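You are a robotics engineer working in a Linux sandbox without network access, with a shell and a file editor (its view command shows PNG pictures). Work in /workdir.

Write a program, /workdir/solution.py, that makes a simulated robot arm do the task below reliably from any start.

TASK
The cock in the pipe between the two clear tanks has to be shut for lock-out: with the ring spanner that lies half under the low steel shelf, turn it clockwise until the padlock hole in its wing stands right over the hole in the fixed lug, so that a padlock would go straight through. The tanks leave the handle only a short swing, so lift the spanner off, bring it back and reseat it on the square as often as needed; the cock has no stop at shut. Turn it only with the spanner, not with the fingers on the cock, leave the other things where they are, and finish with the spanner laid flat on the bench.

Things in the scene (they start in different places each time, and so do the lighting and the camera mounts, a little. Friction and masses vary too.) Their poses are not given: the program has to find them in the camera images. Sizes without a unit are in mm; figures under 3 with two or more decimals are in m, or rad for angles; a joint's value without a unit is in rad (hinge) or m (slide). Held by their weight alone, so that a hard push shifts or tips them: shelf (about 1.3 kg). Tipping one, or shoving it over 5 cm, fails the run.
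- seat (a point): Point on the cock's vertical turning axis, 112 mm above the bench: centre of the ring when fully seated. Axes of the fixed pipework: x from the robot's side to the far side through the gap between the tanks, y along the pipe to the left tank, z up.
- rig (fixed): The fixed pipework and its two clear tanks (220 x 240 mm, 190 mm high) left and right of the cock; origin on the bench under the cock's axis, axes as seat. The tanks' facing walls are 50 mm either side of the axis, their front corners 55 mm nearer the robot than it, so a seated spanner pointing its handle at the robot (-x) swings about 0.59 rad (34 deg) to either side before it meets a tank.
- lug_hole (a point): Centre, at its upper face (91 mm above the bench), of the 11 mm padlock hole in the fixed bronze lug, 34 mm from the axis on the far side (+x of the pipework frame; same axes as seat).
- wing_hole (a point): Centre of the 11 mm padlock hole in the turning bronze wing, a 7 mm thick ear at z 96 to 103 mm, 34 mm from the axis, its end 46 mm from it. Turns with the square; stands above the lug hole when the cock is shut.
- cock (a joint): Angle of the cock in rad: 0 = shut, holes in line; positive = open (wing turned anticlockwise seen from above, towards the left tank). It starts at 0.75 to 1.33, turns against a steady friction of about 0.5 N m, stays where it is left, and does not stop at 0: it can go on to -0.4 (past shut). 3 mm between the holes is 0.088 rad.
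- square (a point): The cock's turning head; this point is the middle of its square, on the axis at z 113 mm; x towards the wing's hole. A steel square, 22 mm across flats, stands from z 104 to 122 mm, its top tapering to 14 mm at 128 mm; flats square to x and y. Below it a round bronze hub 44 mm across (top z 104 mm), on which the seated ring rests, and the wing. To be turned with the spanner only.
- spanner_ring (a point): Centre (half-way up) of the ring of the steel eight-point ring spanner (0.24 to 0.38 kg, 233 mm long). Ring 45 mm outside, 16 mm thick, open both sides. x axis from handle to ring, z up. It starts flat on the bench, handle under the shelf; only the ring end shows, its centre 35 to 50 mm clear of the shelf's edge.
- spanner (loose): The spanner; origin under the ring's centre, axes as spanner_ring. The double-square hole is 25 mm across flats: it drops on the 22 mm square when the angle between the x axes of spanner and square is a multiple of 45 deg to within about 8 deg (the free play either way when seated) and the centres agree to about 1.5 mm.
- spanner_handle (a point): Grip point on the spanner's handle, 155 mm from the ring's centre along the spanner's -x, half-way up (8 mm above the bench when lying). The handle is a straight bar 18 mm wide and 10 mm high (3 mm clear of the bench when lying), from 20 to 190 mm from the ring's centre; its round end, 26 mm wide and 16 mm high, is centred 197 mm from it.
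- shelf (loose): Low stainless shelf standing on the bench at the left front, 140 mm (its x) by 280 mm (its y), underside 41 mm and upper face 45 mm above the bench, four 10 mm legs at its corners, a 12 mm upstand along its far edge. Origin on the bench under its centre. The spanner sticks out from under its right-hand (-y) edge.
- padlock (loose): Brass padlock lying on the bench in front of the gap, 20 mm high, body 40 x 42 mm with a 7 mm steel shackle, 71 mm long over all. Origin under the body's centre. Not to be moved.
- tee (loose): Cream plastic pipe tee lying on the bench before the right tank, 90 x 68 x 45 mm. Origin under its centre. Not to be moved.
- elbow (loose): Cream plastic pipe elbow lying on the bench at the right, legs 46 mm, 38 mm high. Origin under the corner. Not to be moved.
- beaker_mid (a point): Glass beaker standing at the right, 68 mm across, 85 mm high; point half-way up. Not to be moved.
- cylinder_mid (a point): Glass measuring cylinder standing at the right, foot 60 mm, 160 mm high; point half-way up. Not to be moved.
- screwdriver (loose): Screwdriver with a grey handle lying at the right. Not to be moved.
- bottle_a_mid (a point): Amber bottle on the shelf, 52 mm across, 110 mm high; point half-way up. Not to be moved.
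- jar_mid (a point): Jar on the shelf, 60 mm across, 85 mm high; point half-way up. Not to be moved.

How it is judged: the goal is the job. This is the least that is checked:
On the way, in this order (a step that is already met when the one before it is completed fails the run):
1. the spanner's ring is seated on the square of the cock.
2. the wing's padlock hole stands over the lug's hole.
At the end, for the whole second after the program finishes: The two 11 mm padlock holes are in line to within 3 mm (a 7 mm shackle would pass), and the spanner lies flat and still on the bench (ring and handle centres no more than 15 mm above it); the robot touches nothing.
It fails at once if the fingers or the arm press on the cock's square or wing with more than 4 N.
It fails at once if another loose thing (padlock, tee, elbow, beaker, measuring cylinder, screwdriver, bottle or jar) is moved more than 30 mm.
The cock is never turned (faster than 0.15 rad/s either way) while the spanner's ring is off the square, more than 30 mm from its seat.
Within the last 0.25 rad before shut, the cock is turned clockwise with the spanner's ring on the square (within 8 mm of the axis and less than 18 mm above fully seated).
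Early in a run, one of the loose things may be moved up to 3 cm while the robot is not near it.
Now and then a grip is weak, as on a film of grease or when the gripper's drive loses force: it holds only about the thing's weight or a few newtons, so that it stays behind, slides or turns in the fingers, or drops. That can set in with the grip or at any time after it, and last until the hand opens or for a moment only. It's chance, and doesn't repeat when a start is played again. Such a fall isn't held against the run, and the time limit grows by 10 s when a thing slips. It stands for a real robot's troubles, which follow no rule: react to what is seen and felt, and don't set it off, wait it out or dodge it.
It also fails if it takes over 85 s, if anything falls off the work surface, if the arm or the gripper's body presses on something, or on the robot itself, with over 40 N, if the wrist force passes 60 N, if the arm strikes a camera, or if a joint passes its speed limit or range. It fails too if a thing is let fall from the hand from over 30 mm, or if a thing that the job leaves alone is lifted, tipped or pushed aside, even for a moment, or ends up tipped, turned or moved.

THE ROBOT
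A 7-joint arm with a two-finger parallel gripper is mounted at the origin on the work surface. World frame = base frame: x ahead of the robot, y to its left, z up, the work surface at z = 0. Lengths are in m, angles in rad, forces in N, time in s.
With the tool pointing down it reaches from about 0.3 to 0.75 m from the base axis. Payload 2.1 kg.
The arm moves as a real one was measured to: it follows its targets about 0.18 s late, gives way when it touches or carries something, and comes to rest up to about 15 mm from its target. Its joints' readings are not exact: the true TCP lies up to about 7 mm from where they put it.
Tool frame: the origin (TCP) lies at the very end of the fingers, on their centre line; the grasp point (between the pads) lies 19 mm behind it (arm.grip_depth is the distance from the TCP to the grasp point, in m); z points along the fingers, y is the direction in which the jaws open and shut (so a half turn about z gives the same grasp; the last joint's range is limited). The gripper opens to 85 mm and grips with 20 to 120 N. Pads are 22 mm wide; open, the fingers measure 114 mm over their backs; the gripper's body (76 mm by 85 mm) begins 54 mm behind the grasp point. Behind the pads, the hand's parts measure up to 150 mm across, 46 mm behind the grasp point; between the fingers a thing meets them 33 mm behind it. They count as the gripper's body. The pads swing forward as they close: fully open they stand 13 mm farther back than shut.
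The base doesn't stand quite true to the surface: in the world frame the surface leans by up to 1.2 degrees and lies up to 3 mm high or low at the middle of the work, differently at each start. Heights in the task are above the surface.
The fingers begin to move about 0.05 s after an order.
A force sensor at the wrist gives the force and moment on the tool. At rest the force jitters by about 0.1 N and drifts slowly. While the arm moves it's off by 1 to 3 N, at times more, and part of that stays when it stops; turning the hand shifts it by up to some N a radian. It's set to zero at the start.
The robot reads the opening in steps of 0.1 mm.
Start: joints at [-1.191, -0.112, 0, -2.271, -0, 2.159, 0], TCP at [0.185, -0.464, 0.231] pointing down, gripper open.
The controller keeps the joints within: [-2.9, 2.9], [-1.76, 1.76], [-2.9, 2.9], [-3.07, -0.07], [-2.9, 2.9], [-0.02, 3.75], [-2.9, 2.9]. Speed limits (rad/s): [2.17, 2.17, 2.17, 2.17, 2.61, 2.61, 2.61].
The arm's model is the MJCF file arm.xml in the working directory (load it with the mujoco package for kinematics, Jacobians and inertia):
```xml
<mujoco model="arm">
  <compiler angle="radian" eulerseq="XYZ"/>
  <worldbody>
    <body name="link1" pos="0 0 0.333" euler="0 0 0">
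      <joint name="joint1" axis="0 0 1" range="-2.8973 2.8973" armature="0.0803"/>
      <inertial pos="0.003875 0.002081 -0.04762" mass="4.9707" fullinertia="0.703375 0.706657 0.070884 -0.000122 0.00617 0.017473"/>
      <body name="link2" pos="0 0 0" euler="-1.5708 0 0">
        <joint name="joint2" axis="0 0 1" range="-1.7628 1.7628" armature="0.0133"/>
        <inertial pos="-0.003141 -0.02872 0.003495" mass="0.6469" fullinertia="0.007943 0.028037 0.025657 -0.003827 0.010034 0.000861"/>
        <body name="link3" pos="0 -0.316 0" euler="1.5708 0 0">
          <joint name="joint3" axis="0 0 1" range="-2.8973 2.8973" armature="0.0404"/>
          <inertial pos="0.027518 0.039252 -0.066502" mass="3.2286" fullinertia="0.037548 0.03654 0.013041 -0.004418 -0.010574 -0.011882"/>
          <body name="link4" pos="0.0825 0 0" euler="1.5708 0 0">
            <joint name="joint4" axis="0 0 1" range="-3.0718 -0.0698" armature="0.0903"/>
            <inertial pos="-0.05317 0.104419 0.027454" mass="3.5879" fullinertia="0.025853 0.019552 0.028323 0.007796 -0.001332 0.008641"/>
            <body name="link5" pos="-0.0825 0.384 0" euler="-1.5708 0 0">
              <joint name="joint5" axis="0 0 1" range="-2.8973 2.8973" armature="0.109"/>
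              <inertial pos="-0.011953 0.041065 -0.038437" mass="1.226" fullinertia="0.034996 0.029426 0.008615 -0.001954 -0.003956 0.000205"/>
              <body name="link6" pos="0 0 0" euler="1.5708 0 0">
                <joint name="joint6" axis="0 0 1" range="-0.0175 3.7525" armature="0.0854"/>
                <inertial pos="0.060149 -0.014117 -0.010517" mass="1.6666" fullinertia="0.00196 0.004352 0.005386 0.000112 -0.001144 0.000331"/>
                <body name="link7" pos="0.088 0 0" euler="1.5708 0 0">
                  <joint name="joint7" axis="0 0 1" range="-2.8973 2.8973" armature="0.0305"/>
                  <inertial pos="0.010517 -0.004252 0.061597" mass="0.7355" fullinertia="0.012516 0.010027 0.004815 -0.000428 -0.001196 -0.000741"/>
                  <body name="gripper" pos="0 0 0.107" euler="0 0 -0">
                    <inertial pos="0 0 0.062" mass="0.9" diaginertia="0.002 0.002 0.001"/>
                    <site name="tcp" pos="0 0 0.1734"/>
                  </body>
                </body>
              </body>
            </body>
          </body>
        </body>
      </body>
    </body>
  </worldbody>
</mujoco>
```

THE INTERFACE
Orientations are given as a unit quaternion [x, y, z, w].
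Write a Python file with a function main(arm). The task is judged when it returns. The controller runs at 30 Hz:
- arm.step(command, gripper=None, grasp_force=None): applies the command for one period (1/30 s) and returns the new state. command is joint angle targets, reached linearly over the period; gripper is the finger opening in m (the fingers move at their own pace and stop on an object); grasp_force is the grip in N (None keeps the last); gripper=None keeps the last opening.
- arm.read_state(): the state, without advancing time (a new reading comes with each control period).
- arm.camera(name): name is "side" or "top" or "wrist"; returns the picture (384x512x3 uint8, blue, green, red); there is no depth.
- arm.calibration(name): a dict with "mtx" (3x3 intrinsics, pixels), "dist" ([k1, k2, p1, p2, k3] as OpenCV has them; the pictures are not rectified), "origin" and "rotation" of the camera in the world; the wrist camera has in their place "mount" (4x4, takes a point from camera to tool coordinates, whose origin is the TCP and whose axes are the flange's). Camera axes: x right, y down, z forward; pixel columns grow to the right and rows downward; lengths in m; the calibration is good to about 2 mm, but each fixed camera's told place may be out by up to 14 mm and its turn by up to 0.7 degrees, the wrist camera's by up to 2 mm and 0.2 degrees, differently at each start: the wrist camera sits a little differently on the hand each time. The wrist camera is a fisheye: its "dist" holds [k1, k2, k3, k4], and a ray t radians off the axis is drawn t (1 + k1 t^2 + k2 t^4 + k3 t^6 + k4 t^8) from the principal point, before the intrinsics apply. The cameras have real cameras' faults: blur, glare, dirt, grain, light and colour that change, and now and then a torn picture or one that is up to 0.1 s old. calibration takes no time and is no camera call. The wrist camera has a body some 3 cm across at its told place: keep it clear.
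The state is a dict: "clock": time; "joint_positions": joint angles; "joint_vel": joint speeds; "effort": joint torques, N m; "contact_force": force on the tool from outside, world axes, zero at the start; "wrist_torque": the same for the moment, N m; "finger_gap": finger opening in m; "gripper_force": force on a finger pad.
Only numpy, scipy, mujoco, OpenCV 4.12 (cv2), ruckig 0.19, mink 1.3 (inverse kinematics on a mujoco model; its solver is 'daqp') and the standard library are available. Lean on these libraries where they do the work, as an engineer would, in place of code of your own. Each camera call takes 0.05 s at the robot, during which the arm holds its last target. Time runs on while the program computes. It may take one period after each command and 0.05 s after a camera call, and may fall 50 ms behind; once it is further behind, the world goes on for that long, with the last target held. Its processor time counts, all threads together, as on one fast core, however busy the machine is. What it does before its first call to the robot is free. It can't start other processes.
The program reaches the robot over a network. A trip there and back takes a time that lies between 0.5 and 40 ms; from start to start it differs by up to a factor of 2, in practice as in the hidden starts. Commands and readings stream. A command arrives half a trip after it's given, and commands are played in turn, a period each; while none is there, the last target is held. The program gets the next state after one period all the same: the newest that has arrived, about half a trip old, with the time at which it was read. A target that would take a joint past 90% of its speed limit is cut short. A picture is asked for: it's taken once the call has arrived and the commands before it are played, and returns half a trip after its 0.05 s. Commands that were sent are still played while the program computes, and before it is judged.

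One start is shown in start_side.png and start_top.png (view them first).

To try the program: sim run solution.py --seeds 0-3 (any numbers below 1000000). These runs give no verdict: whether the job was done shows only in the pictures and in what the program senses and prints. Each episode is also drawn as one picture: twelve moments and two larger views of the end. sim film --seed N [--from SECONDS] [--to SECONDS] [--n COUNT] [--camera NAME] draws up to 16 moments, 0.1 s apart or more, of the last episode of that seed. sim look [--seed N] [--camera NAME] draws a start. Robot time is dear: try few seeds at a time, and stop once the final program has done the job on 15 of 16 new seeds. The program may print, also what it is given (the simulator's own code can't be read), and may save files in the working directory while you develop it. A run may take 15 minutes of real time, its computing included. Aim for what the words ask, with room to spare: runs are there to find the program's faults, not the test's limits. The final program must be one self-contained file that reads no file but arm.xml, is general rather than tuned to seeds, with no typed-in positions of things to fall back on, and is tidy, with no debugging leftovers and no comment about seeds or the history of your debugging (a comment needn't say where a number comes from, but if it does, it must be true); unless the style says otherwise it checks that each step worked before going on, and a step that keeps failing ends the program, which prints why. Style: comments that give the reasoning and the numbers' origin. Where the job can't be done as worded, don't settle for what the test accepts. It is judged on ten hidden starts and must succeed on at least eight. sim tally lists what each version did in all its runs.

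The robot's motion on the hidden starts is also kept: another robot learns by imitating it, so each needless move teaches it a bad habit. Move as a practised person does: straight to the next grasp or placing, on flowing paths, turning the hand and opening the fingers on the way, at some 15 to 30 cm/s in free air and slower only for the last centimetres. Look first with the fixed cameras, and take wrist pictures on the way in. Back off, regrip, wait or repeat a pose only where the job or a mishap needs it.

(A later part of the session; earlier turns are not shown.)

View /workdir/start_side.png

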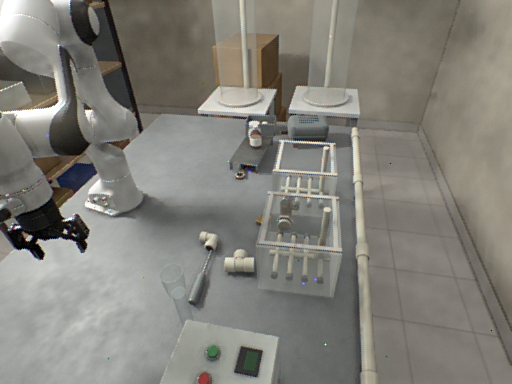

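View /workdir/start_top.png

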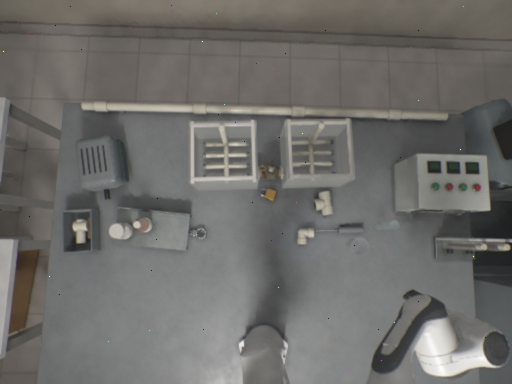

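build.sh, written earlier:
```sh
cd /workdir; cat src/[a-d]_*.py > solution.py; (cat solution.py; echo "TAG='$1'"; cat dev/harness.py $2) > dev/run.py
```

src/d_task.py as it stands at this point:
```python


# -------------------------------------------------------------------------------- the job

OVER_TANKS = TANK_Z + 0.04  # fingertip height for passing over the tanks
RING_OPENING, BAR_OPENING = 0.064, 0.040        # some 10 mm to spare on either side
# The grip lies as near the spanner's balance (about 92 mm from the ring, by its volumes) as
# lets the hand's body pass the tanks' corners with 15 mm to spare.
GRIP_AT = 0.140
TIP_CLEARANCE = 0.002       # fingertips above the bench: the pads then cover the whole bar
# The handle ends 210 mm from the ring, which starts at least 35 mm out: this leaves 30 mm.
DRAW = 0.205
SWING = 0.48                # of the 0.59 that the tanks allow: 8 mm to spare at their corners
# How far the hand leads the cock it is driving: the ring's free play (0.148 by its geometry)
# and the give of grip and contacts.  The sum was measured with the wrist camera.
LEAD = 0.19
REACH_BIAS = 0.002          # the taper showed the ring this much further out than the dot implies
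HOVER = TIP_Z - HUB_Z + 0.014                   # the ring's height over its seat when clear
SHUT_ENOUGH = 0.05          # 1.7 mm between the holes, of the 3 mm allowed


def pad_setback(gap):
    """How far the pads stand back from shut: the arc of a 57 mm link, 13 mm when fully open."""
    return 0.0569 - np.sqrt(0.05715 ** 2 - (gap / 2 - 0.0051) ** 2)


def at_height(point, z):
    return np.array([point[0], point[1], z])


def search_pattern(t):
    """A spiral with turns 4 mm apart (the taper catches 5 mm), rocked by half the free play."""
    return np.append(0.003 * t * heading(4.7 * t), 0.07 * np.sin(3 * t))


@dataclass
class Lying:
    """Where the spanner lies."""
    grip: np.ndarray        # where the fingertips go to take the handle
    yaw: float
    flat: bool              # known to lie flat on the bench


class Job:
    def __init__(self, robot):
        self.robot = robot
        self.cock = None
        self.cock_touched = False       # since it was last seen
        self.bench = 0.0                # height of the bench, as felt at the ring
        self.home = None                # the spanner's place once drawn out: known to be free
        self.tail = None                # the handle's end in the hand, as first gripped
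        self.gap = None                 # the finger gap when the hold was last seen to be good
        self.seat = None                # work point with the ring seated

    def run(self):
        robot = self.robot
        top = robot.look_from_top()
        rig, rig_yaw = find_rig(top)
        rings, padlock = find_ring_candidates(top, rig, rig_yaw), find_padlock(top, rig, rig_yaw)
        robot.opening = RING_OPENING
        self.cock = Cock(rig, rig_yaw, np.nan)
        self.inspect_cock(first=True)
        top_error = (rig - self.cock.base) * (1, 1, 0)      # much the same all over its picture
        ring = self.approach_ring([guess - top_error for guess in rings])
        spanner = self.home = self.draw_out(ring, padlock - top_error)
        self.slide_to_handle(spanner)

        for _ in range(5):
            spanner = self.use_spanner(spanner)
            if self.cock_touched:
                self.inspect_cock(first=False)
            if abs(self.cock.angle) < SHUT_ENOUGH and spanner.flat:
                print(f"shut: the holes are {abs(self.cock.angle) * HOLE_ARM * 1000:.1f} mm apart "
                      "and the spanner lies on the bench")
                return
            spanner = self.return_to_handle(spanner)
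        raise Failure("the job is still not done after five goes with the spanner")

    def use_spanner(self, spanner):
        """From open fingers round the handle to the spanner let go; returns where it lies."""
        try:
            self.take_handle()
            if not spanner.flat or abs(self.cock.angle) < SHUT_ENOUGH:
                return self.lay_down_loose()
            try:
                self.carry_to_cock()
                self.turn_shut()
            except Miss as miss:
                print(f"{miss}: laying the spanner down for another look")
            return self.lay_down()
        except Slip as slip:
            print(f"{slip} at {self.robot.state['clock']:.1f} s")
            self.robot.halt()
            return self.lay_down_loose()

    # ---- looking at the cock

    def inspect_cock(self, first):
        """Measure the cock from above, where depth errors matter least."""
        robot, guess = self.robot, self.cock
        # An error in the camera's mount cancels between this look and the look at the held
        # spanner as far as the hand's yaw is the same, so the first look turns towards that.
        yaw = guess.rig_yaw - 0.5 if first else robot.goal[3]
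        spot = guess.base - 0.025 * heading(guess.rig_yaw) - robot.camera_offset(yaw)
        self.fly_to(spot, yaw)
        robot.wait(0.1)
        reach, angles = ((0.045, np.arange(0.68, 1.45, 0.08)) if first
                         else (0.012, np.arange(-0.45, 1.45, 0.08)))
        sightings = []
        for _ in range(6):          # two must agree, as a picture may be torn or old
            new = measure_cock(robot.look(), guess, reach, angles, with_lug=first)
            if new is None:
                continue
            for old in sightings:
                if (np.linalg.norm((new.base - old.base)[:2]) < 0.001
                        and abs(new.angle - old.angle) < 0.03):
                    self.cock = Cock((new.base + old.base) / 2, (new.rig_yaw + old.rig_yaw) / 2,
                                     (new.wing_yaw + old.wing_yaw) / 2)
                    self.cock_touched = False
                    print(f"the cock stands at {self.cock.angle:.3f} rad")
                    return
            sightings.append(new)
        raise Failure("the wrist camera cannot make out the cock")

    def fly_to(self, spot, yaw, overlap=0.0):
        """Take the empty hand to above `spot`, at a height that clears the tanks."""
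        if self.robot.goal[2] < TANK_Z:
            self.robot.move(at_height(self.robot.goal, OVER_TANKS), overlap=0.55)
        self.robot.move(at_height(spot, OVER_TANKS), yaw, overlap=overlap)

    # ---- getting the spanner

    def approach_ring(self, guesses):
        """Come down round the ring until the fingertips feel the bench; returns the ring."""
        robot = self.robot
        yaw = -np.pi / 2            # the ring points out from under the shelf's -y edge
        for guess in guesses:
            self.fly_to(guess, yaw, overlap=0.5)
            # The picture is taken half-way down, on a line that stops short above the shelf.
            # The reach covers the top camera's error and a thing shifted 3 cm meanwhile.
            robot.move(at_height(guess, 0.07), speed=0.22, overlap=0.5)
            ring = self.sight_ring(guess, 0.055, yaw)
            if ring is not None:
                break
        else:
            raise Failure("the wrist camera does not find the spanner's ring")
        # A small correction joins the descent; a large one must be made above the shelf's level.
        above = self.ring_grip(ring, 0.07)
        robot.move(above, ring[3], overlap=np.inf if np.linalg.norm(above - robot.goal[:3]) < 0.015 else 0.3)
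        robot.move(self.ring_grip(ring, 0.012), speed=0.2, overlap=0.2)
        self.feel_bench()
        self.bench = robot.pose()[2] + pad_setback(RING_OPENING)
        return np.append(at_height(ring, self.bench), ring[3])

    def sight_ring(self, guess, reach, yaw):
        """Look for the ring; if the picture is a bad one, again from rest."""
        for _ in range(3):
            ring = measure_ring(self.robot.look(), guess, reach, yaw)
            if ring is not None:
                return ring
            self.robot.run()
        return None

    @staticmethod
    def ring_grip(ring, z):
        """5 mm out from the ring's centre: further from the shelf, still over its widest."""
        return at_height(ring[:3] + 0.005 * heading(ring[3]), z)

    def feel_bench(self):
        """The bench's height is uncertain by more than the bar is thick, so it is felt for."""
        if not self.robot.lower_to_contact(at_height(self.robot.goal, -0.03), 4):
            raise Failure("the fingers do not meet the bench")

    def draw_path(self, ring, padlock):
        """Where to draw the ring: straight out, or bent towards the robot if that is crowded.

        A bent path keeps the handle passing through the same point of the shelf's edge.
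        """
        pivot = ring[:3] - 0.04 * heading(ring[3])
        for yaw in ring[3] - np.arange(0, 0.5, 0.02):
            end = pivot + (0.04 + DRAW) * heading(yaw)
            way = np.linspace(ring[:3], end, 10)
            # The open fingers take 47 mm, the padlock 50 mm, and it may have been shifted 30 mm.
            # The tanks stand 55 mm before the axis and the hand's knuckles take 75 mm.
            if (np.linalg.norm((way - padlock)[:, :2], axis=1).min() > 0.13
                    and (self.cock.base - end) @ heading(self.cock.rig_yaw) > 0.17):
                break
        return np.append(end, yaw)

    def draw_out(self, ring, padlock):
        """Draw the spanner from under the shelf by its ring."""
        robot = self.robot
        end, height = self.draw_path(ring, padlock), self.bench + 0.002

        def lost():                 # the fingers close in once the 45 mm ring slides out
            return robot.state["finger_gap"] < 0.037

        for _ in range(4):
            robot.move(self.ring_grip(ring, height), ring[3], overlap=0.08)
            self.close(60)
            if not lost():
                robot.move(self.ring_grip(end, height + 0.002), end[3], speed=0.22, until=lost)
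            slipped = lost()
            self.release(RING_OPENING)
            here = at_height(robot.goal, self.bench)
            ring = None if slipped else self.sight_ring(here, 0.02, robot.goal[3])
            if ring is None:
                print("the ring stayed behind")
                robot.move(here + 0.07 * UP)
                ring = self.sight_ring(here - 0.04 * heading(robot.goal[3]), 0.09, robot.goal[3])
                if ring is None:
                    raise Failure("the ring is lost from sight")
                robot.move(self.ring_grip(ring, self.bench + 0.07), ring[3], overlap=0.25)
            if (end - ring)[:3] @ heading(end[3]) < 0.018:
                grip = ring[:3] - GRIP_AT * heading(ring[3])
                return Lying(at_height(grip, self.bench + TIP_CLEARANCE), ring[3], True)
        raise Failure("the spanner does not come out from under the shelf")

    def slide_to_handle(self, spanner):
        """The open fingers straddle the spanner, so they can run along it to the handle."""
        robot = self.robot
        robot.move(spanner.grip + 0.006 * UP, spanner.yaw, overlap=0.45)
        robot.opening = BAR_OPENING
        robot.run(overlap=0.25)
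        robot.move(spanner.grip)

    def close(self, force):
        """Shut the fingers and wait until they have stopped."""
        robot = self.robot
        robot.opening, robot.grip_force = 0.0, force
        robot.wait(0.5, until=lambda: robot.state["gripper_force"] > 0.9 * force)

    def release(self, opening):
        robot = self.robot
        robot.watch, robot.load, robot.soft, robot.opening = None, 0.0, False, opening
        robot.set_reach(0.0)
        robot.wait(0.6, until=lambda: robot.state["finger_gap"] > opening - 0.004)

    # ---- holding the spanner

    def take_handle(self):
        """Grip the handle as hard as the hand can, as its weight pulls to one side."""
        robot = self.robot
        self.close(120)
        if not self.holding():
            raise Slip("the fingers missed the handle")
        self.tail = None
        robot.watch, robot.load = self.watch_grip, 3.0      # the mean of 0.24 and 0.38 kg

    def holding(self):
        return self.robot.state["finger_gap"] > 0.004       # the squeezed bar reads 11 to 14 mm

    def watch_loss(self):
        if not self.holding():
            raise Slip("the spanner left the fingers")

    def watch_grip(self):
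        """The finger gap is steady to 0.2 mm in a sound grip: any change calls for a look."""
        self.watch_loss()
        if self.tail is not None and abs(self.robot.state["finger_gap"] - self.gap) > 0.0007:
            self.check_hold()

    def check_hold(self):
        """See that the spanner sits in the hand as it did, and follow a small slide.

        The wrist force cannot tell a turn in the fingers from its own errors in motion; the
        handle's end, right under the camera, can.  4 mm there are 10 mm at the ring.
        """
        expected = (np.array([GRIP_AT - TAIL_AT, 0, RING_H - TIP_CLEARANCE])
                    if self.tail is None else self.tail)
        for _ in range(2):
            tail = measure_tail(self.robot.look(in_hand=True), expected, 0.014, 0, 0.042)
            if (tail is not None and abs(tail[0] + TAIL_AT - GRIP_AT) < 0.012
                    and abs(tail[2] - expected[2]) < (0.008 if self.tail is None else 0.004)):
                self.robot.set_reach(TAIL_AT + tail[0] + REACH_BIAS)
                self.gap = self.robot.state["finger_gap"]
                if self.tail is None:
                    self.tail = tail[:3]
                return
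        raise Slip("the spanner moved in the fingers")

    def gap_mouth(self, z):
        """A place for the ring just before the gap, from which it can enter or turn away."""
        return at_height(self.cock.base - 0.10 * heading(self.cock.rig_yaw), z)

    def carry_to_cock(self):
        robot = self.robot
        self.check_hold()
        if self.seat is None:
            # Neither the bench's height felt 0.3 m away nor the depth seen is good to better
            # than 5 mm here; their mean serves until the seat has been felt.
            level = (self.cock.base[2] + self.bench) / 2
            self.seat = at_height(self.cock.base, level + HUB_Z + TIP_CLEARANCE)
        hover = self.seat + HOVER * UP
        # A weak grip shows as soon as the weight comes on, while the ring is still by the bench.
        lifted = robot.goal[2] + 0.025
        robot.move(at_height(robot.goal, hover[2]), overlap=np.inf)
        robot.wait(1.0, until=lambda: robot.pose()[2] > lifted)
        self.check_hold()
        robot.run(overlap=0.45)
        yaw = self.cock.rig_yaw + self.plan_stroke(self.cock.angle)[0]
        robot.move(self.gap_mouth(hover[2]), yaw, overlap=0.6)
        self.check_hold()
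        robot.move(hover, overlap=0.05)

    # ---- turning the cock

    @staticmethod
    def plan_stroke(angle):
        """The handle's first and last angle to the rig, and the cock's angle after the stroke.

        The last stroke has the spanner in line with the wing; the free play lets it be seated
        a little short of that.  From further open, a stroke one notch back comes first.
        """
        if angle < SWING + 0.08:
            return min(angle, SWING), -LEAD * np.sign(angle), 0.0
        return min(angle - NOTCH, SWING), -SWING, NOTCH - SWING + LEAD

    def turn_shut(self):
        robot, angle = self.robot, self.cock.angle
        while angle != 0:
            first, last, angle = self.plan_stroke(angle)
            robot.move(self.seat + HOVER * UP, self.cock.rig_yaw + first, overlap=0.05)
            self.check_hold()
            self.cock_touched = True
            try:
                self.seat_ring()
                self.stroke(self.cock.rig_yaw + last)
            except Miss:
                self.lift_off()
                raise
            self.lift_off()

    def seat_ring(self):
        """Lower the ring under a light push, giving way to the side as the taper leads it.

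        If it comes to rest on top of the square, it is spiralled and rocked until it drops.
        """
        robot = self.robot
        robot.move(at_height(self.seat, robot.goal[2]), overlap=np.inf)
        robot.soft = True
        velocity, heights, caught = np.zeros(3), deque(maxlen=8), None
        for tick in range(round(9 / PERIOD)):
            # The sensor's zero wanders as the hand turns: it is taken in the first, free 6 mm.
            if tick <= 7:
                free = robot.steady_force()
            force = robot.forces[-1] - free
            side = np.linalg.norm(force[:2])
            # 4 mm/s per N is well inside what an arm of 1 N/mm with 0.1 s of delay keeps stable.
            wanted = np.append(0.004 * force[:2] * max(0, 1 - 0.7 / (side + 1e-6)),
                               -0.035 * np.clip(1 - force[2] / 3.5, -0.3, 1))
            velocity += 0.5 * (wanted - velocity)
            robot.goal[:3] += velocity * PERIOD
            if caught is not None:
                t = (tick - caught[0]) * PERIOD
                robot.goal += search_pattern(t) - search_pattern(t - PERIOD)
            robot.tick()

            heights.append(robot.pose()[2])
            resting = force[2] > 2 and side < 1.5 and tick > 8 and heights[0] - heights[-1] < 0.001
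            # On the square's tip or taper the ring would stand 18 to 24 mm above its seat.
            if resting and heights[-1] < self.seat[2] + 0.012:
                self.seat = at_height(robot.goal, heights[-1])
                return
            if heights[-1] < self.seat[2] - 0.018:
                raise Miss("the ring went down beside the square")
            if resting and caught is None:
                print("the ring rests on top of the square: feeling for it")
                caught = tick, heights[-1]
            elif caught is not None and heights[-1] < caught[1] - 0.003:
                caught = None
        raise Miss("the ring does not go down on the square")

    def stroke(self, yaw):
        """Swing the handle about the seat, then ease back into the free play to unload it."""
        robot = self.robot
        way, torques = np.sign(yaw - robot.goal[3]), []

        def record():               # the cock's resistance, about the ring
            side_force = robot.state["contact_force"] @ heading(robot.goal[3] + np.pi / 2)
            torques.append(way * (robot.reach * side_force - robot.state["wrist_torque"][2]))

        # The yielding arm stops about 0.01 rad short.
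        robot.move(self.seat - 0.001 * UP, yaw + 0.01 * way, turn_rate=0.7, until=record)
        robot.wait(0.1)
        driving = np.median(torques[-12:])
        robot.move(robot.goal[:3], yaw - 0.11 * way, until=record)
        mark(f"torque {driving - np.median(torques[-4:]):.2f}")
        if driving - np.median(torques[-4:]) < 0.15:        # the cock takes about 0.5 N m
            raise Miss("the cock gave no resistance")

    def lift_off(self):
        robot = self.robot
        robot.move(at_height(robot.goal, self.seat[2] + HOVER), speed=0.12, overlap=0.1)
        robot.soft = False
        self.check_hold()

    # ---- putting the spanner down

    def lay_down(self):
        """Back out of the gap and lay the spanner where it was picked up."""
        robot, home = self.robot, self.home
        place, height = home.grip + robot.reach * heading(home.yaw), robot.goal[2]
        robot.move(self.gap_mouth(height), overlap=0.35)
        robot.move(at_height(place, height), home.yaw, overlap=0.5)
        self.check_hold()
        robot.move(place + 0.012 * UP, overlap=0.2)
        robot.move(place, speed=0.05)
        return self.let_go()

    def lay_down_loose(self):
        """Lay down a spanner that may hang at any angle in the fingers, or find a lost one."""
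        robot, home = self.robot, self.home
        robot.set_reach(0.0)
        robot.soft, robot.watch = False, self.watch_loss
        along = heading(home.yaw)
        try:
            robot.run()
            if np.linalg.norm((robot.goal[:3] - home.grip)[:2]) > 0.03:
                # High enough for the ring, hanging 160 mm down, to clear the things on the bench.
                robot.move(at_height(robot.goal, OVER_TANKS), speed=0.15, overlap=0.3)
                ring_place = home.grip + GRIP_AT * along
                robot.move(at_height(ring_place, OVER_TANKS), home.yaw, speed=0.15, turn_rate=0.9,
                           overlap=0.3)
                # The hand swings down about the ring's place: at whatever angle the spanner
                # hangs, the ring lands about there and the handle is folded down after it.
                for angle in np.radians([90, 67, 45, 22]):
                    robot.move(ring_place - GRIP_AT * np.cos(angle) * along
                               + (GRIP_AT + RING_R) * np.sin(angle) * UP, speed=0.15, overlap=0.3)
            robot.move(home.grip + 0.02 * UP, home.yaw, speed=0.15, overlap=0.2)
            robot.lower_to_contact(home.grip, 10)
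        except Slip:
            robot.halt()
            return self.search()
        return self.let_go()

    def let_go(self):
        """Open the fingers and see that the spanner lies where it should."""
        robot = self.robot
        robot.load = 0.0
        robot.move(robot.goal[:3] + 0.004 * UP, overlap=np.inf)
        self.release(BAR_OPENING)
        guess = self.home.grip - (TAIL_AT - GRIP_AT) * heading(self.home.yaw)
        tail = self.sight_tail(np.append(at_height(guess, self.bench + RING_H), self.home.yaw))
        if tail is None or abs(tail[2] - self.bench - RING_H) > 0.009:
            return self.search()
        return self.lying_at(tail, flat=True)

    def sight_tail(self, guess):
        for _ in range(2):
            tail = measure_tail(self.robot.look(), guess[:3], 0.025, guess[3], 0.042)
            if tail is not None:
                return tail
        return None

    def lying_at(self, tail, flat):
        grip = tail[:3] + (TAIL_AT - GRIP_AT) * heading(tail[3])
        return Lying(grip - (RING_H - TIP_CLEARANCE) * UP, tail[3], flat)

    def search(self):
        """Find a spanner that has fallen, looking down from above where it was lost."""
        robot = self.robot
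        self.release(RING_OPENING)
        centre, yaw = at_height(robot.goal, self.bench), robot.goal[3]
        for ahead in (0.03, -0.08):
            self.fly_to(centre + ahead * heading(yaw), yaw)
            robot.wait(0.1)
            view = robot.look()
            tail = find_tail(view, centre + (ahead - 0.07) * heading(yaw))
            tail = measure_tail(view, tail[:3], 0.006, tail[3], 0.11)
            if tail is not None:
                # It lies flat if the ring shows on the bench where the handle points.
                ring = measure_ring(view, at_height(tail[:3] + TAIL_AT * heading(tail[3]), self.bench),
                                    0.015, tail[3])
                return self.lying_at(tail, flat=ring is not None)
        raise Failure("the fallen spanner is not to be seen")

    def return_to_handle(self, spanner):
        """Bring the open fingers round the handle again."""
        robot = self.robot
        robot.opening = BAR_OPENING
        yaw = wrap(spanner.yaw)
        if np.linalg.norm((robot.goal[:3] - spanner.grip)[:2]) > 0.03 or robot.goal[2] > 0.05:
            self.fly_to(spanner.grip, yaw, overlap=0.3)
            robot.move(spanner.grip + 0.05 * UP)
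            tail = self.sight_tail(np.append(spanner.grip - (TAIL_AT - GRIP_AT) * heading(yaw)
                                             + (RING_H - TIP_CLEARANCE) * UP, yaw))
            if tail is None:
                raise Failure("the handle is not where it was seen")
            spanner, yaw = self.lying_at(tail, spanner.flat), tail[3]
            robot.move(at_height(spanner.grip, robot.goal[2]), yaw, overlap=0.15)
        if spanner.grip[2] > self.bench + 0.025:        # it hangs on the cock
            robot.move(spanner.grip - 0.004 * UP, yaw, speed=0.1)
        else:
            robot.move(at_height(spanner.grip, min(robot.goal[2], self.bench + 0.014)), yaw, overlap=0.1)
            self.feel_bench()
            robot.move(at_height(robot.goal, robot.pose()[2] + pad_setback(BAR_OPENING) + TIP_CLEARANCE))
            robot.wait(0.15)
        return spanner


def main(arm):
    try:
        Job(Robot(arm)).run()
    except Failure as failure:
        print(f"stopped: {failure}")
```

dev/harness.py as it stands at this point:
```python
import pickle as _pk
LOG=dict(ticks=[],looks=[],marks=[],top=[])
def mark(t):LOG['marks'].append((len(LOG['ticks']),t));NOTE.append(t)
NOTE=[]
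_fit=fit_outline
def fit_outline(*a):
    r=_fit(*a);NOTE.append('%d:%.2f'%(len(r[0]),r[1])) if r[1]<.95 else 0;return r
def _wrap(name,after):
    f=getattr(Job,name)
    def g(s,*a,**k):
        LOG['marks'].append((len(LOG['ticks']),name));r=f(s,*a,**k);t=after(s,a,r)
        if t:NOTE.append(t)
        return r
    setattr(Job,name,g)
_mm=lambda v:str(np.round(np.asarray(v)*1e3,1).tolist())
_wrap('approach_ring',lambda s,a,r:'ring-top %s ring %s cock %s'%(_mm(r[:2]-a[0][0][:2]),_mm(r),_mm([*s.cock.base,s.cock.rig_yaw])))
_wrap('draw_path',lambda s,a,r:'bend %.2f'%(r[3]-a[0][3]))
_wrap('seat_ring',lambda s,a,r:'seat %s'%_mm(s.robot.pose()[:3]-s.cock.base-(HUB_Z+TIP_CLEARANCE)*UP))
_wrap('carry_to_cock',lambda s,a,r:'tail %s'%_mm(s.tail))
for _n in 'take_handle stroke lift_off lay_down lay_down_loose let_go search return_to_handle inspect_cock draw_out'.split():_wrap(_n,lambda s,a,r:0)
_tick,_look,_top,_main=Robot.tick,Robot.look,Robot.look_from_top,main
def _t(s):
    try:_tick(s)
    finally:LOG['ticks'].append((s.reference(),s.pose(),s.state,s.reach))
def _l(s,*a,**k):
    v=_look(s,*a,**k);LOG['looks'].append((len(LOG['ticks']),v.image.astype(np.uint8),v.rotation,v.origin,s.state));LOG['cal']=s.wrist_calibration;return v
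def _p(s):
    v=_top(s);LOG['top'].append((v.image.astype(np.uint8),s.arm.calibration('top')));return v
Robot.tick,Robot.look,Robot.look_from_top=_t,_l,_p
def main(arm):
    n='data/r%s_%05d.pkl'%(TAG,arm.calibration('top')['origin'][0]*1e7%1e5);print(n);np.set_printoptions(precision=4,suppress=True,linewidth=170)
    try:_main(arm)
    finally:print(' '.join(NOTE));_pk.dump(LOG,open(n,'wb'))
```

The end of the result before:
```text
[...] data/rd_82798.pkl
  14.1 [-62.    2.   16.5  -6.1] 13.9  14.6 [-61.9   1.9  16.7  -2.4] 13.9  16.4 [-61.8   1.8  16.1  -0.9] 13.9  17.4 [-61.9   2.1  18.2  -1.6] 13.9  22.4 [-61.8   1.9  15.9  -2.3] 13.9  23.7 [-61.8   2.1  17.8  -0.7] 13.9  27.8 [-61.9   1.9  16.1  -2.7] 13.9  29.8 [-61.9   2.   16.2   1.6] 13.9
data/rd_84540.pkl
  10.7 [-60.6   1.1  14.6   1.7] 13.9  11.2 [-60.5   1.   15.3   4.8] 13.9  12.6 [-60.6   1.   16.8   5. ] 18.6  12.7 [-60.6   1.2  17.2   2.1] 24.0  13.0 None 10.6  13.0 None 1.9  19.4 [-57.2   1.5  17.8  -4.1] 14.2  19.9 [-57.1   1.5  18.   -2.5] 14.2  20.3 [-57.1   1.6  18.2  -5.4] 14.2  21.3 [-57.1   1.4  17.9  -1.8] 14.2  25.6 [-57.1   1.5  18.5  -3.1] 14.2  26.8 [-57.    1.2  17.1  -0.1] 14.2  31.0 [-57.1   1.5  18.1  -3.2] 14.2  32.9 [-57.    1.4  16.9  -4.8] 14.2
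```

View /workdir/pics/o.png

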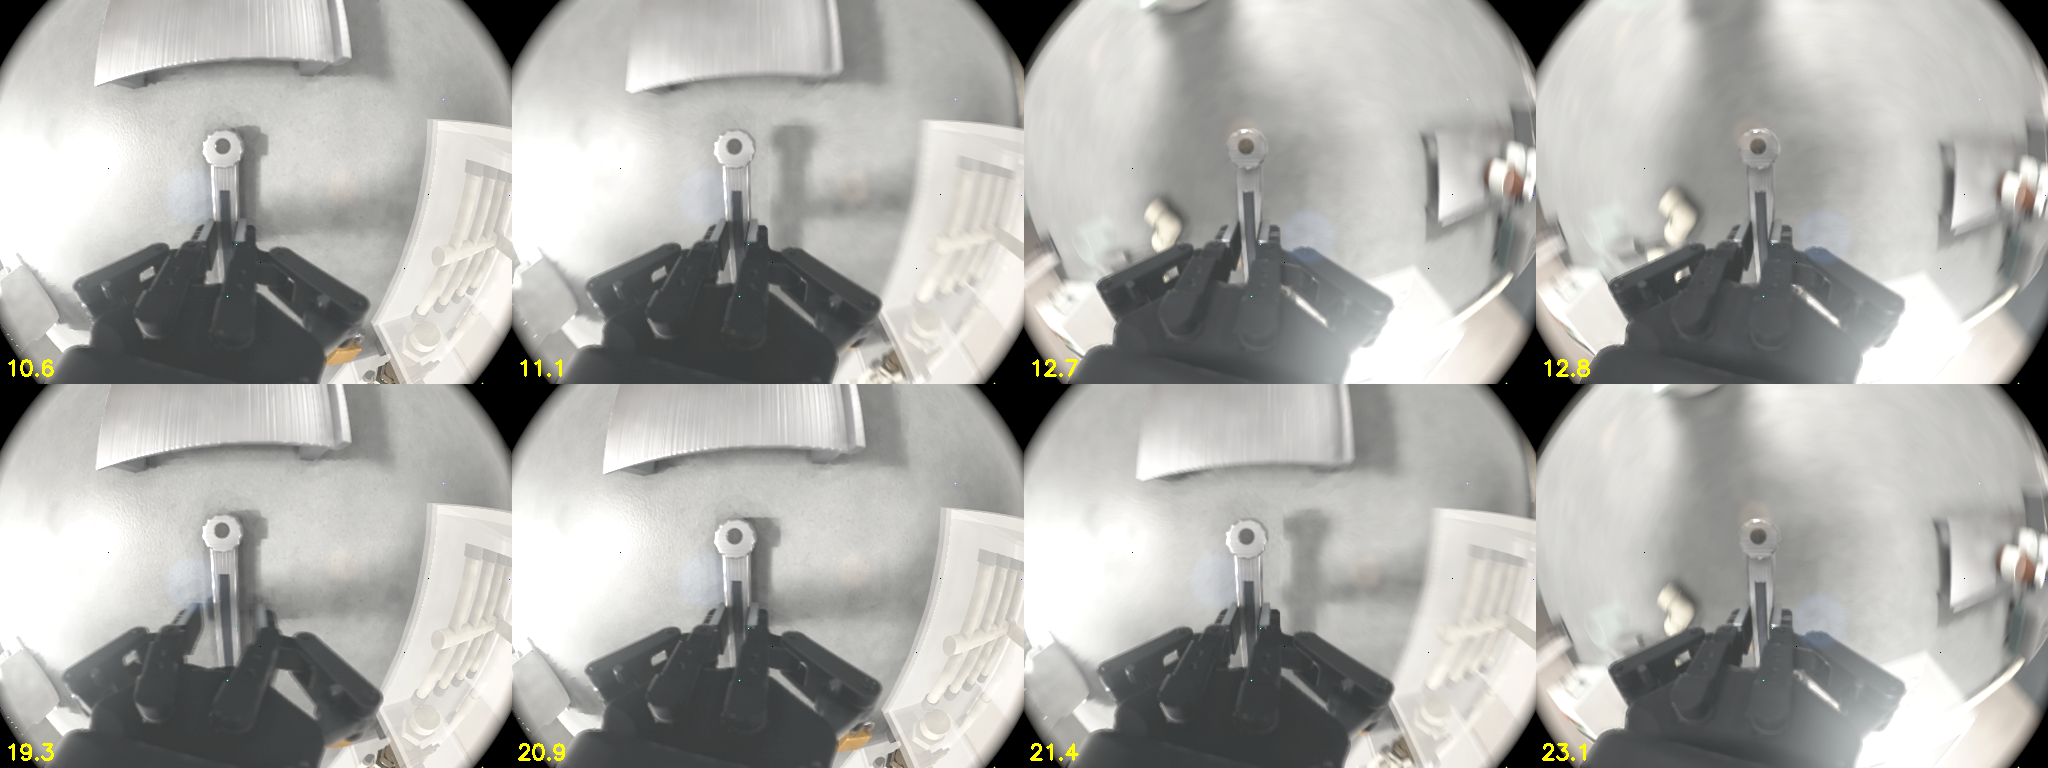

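```bash
cd /workdir; python - <<'E'
s=open('src/d_task.py').read()
def between(a,b,new):
    global s
    i=s.index(a);j=s.index(b,i);s=s[:i]+new+s[j:]
s=s.replace("            if self.cock_touched:\n","            if self.cock_touched and spanner.flat:\n")
s=s.replace('''        self.tail = None                # the handle's end in the hand, as first gripped
        self.gap = None                 # the finger gap when the hold was last seen to be good
''','''        self.hold = None                # how the handle's end shows in the hand: x, y, yaw
        self.gap = None                 # the finger gap as gripped
        self.shifted = False            # the spanner has moved in the fingers at the cock
''')
between("    def use_spanner","    # ---- looking at the cock",'''    def use_spanner(self, spanner):
        """From open fingers round the handle to the spanner let go; returns where it lies."""
        try:
            self.take_handle()
            if not spanner.flat:
                return self.lay_down_loose()
            self.carry_to_cock()
            if not self.turn_shut():
                print("the grip is too weak to lift the ring off: taking a new one")
                return self.leave_on_cock()
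            return self.lay_down()
        except Slip as slip:
            print(f"{slip} at {self.robot.state['clock']:.1f} s")
            self.robot.halt()
            return self.lay_down_loose()

''')
between("    def take_handle","    def gap_mouth",'''    def take_handle(self):
        """Grip the handle as hard as the hand can, as its weight pulls to one side."""
        robot = self.robot
        for _ in range(3):
            self.close(120)
            self.watch_loss()
            if robot.state["gripper_force"] > 100:
                robot.load = 3.0        # the weight of the mean of 0.24 and 0.38 kg
                return
            print("the grip is weak: taking a new one")
            self.release(BAR_OPENING)
        raise Failure("the gripper does not come up to force")

    def watch_loss(self):
        if self.robot.state["finger_gap"] < 0.004:      # the squeezed bar reads 11 to 14 mm
            raise Slip("the spanner is not in the fingers")

    def watch_grip(self):
        """In a sound grip the finger gap is steady to 0.2 mm."""
        if abs(self.robot.state["finger_gap"] - self.gap) > 0.0007:
            raise Slip("the grip has given way")

    def sight_hold(self):
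        """The dot's x and y in the hand and the stripe's heading; None if they do not show.

        The dot's depth as seen wanders by 2 mm with the light, but its line of sight does not,
        so it is placed where that line meets the level at which the dot ought to be.
        """
        view = self.robot.look(in_hand=True)
        expected = np.array([GRIP_AT - TAIL_AT, 0, RING_H - TIP_CLEARANCE])
        tail = measure_tail(view, expected, 0.014, 0, 0.042)
        if tail is None:
            return None
        ray = tail[:3] - view.origin
        return np.append((view.origin + ray * (expected[2] - view.origin[2]) / ray[2])[:2], tail[3])

    def hold_changed(self):
        """Whether the spanner has moved in the fingers since it was last found to have.

        The wrist force cannot tell that from its own errors in motion; the handle's end, right
        under the camera, can.  The camera stands 20 mm to the side, so a tilt that lowers the
        ring by 12 mm shows as 0.8 mm sideways.
        """
        for _ in range(2):
            hold = self.sight_hold()
            if (hold is not None and self.hold is not None
                    and np.all(abs(hold - self.hold) < (0.0015, 0.0008, 0.025))):
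                return False
        self.hold = hold
        return True

    def check_hold(self):
        if self.hold_changed():
            raise Slip("the spanner has moved in the fingers")

''')
s=s.replace('''        robot = self.robot
        self.check_hold()
        if self.seat is None:''','''        robot = self.robot
        self.hold = self.sight_hold()
        if self.hold is None and (self.hold_changed() and self.hold is None):
            raise Slip("the handle's end is not where it should be")
        robot.set_reach(TAIL_AT + self.hold[0] + REACH_BIAS)
        self.gap, robot.watch = robot.state["finger_gap"], self.watch_grip
        if self.seat is None:''').replace('''        self.hold = self.sight_hold()
        if self.hold is None and (self.hold_changed() and self.hold is None):
            raise Slip("the handle's end is not where it should be")
''','''        for _ in range(3):
            self.hold = self.sight_hold()
            if self.hold is not None:
                break
        else:
            raise Slip("the handle's end is not where it should be")
''')
between("    def turn_shut","    def seat_ring",'''    def turn_shut(self):
        """Work the strokes; False if the ring is left on the square because it will not lift.

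        A slip here does not end the stroke in hand: the ring is safest on the square, where its
        own weight takes it, and the pads turn it even without friction.
        """
        robot, angle = self.robot, self.cock.angle
        robot.watch, self.cock_touched, self.shifted = self.watch_loss, True, False
        while angle != 0:
            first, last, angle = self.plan_stroke(angle)
            robot.move(self.seat + HOVER * UP, self.cock.rig_yaw + first, overlap=0.05)
            self.shifted = self.hold_changed()
            try:
                self.seat_ring()
                self.stroke(self.cock.rig_yaw + last)
                self.shifted |= self.hold_changed()
                if not self.lift_off():
                    return False
            except Miss as miss:
                print(f"{miss}: laying the spanner down for another look")
                self.shifted |= not self.lift_off()
                angle = 0
            if self.shifted:
                raise Slip("the spanner has moved in the fingers")
        return True

''')
s=s.replace('''            # On the square's tip or taper the ring would stand 18 to 24 mm above its seat.
''','''            if self.shifted and (resting or heights[-1] < self.seat[2]):
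                return              # the ring's height is no longer known: the stroke will tell
            # On the square's tip or taper the ring would stand 18 to 24 mm above its seat.
''').replace("self.seat = at_height(robot.goal, heights[-1])","self.seat = robot.pose()[:3]")
s=s.replace('''            if heights[-1] < self.seat[2] - 0.018:
                raise Miss("the ring went down beside the square")
''','''            if heights[-1] < self.seat[2] - 0.014:
                self.shifted = self.hold_changed()      # a weak grip gives instead of pushing back
                if not self.shifted:
                    raise Miss("the ring went down beside the square")
''')
s=s.replace("robot.move(self.seat - 0.001 * UP, yaw","robot.move(self.seat - 0.002 * UP, yaw")
between("    def lift_off","    # ---- putting",'''    def lift_off(self):
        """Lift the ring clear; False if the spanner turns in the fingers instead."""
        robot = self.robot
        if robot.state["gripper_force"] < 60:
            return False
        robot.move(at_height(robot.goal, self.seat[2] + HOVER), speed=0.12, overlap=0.12)
        robot.soft = False
        return not self.hold_changed()

    def leave_on_cock(self):
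        """Let the handle sink until the tilted ring binds on the square, and let go of it there."""
        robot = self.robot
        robot.soft = True
        robot.move(self.seat, speed=0.1, overlap=0.15)
        robot.set_reach(0.0)
        robot.lower_to_contact(at_height(robot.goal, self.seat[2] - 0.035), 1.5)
        self.release(BAR_OPENING)
        robot.wait(0.2)
        tail = self.sight_tail(np.append(robot.goal[:3] - (TAIL_AT - GRIP_AT) * heading(robot.goal[3]),
                                         robot.goal[3]))
        return self.search() if tail is None else self.lying_at(tail, flat=False)

''')
s=s.replace('''        place, height = home.grip + robot.reach''','''        self.gap, robot.watch = robot.state["finger_gap"], self.watch_grip
        place, height = home.grip + robot.reach''').replace('''        robot.move(place + 0.012 * UP, overlap=0.2)
''','''        robot.move(place + 0.012 * UP, overlap=0.2)
        robot.watch = None
''')
s=s.replace('''            robot.move(home.grip + 0.02 * UP, home.yaw, speed=0.15, overlap=0.2)
            robot.lower_to_contact(home.grip, 10)
        except Slip:
            robot.halt()
            return self.search()
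''','''            robot.move(at_height(home.grip, min(robot.goal[2], home.grip[2] + 0.02)), home.yaw,
                       speed=0.15, overlap=0.2)
            robot.lower_to_contact(home.grip, 6)
        except Slip:
            robot.halt()
            return self.search()
        robot.opening = 2 * BAR_HALF - 0.0003       # barely touching: an end still up sinks gently
        robot.wait(0.3)
''')
between("        robot.opening = BAR_OPENING\n        yaw = wrap","        return spanner\n\n\ndef main",'''        robot.opening = BAR_OPENING
        if np.linalg.norm((robot.goal[:3] - spanner.grip)[:2]) > 0.03 or robot.goal[2] > TANK_Z:
            self.fly_to(spanner.grip, wrap(spanner.yaw), overlap=0.3)
            robot.move(spanner.grip + 0.05 * UP)
            dot = spanner.grip - (TAIL_AT - GRIP_AT) * heading(spanner.yaw) + RING_H * UP
            tail = self.sight_tail(np.append(dot, robot.goal[3]))
            if tail is None:
                raise Failure("the handle is not where it was seen")
            spanner = self.lying_at(tail, spanner.flat)
        if spanner.grip[2] > self.bench + 0.025:
            # It hangs on the cock, and the bar stands some 14 mm higher at the grip than at its end.
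            robot.move(at_height(spanner.grip, robot.goal[2]), spanner.yaw, overlap=0.2)
            robot.move(spanner.grip + 0.01 * UP, speed=0.1)
            return spanner
        if np.linalg.norm((robot.goal[:3] - spanner.grip)[:2]) > 0.005:     # shift over the bar
            clear = max(robot.goal[2], self.bench + 0.025)
            robot.move(at_height(robot.goal, clear), overlap=0.15)
            robot.move(at_height(spanner.grip, clear), spanner.yaw, overlap=0.15)
        robot.move(at_height(spanner.grip, min(robot.goal[2], self.bench + 0.012)), spanner.yaw, overlap=0.15)
        self.feel_bench()
        robot.move(at_height(robot.goal, robot.pose()[2] + pad_setback(BAR_OPENING) + TIP_CLEARANCE))
        robot.wait(0.15)
''')
open('src/d_task.py','w').write(s)
s=open('dev/harness.py').read()
s=s.replace("'tail %s'%_mm(s.tail)","'hold %s'%_mm(s.hold)").replace("lift_off lay_down","lift_off leave_on_cock lay_down")
s=s.replace("for _n in","_wrap('sight_hold',lambda s,a,r:'h-' if r is None else 'h%s'%_mm(r-s.hold) if s.hold is not None and np.any(abs(r-s.hold)>(.0007,.0004,.013)) else 0)\nfor _n in")
open('dev/harness.py','w').write(s)
E
cat > dev/spec.py <<'E'
SPECS={6425:('stroke',1,.5,.0179,99),34347:('lift_off',1,0,.06,.6),68366:('seat_ring',2,-0.0,.0179,99),84540:('lift_off',2,.3,.0179,99)}
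E
sh dev/build.sh e "dev/spec.py dev/inject.py"; sim run dev/run.py --seeds 0-3
```

```text
seed 0: ran (24.17 s, 0.35 s of it while the program computed)
  peaks (forces smoothed over 0.04 s; joint_speed as a share of its limit): {'wrist_N': 10.64, 'joint_speed': 0.7}
  printed:
    data/re_06425.pkl
    the cock stands at 1.212 rad
    inject ('stroke', 1, 0.5, 0.0179, 99) at 15.8
    the grip is too weak to lift the ring off: taking a new one
    stopped: the fallen spanner is not to be seen
    5:0.80 5:0.76 4:0.72 ring-top [-3.0, -8.3] ring [460.4, 248.3, 7.6, -1504.5] cock [671.4, -53.4, 2.1, -93.4] bend 0.00 4:0.72 hold [-60.3, 1.6, 6.3] seat [1.1, 1.1, 4.0] torque 0.50 h[-0.3, 0.4, -16.8] 4:0.60 4:0.68 4:0.37 4:0.49
seed 1: stopped at 24.30 s: the arm or the gripper's body pressed on something with over 40 N (gripper body on spanner_c24) (24.3 s, 0.28 s of it while the program computed)
  peaks (forces smoothed over 0.04 s; joint_speed as a share of its limit): {'wrist_N': 11.16, 'joint_speed': 0.67}
  printed:
    data/re_34347.pkl
    the cock stands at 0.924 rad
    inject ('lift_off', 1, 0, 0.06, 0.6) at 17.5
    the grip is too weak to lift the ring off: taking a new one
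    the spanner is not in the fingers at 18.6 s
    5:0.64 5:0.64 4:0.88 ring-top [-3.6, 0.5] ring [423.3, 260.2, 4.6, -1587.0] cock [664.9, 69.7, -1.3, 95.6] bend 0.00 4:0.87 hold [-60.9, -0.4, -1.1] seat [1.4, 1.1, 2.6] torque 0.50 4:0.78 h[-5.0, -3.5, 23.1] 4:0.57 h- 4:0.72 4:0.47 4:0.72
seed 2: ran (37.25 s)
  peaks (forces smoothed over 0.04 s; joint_speed as a share of its limit): {'wrist_N': 12.07, 'joint_speed': 0.69}
  printed:
    data/re_68366.pkl
    the cock stands at 1.096 rad
    inject ('seat_ring', 2, -0.0, 0.0179, 99) at 19.7
    the grip is too weak to lift the ring off: taking a new one
    the cock stands at 0.041 rad
    shut: the holes are 1.4 mm apart and the spanner lies on the bench
    5:0.74 5:0.76 4:0.86 ring-top [-3.7, -3.6] ring [438.8, 224.2, 4.1, -1629.4] cock [648.5, -48.2, 1.5, -79.9] bend 0.00 4:0.83 h[0.1, -0.4, 2.9] hold [-60.5, 1.5, 1.2] seat [1.3, 1.0, 1.5] torque 0.53 h[-1.6, 1.2, -18.4] h[-1.6, 1.3, -19.9] seat [1.8, 1.1, -16.0] torque 0.54 4:0.72 5:0.64 5:0.58
seed 3: ran (32.23 s, 0.46 s of it while the program computed)
  peaks (forces smoothed over 0.04 s; joint_speed as a share of its limit): {'wrist_N': 12.13, 'joint_speed': 0.7}
  printed:
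    data/re_84540.pkl
    the cock stands at 0.798 rad
    inject ('lift_off', 2, 0.3, 0.0179, 99) at 23.0
    the grip is too weak to lift the ring off: taking a new one
    stopped: the handle is not where it was seen
    5:0.81 5:0.81 4:0.86 ring-top [0.3, -4.6] ring [433.0, 237.4, -0.3, -1544.8] cock [634.7, -58.0, 1.4, 10.1] bend 0.00 4:0.83 hold [-60.6, 1.0, 1.9] seat [0.9, 0.3, 1.3] torque 0.53 seat [1.0, -0.7, 0.9] torque 0.54 h[4.0, -2.0, 37.8] h[4.6, -2.4, 46.1] 4:0.65 4:0.65 4:0.59 4:0.79 4:0.38 4:0.57 4:0.68
seed 0 drawn, picture: /workdir/pics/film_34_0.png
seed 1 drawn, picture: /workdir/pics/film_34_1.png
seed 2 drawn, picture: /workdir/pics/film_34_2.png
seed 3 drawn, picture: /workdir/pics/film_34_3.png
4 run
```

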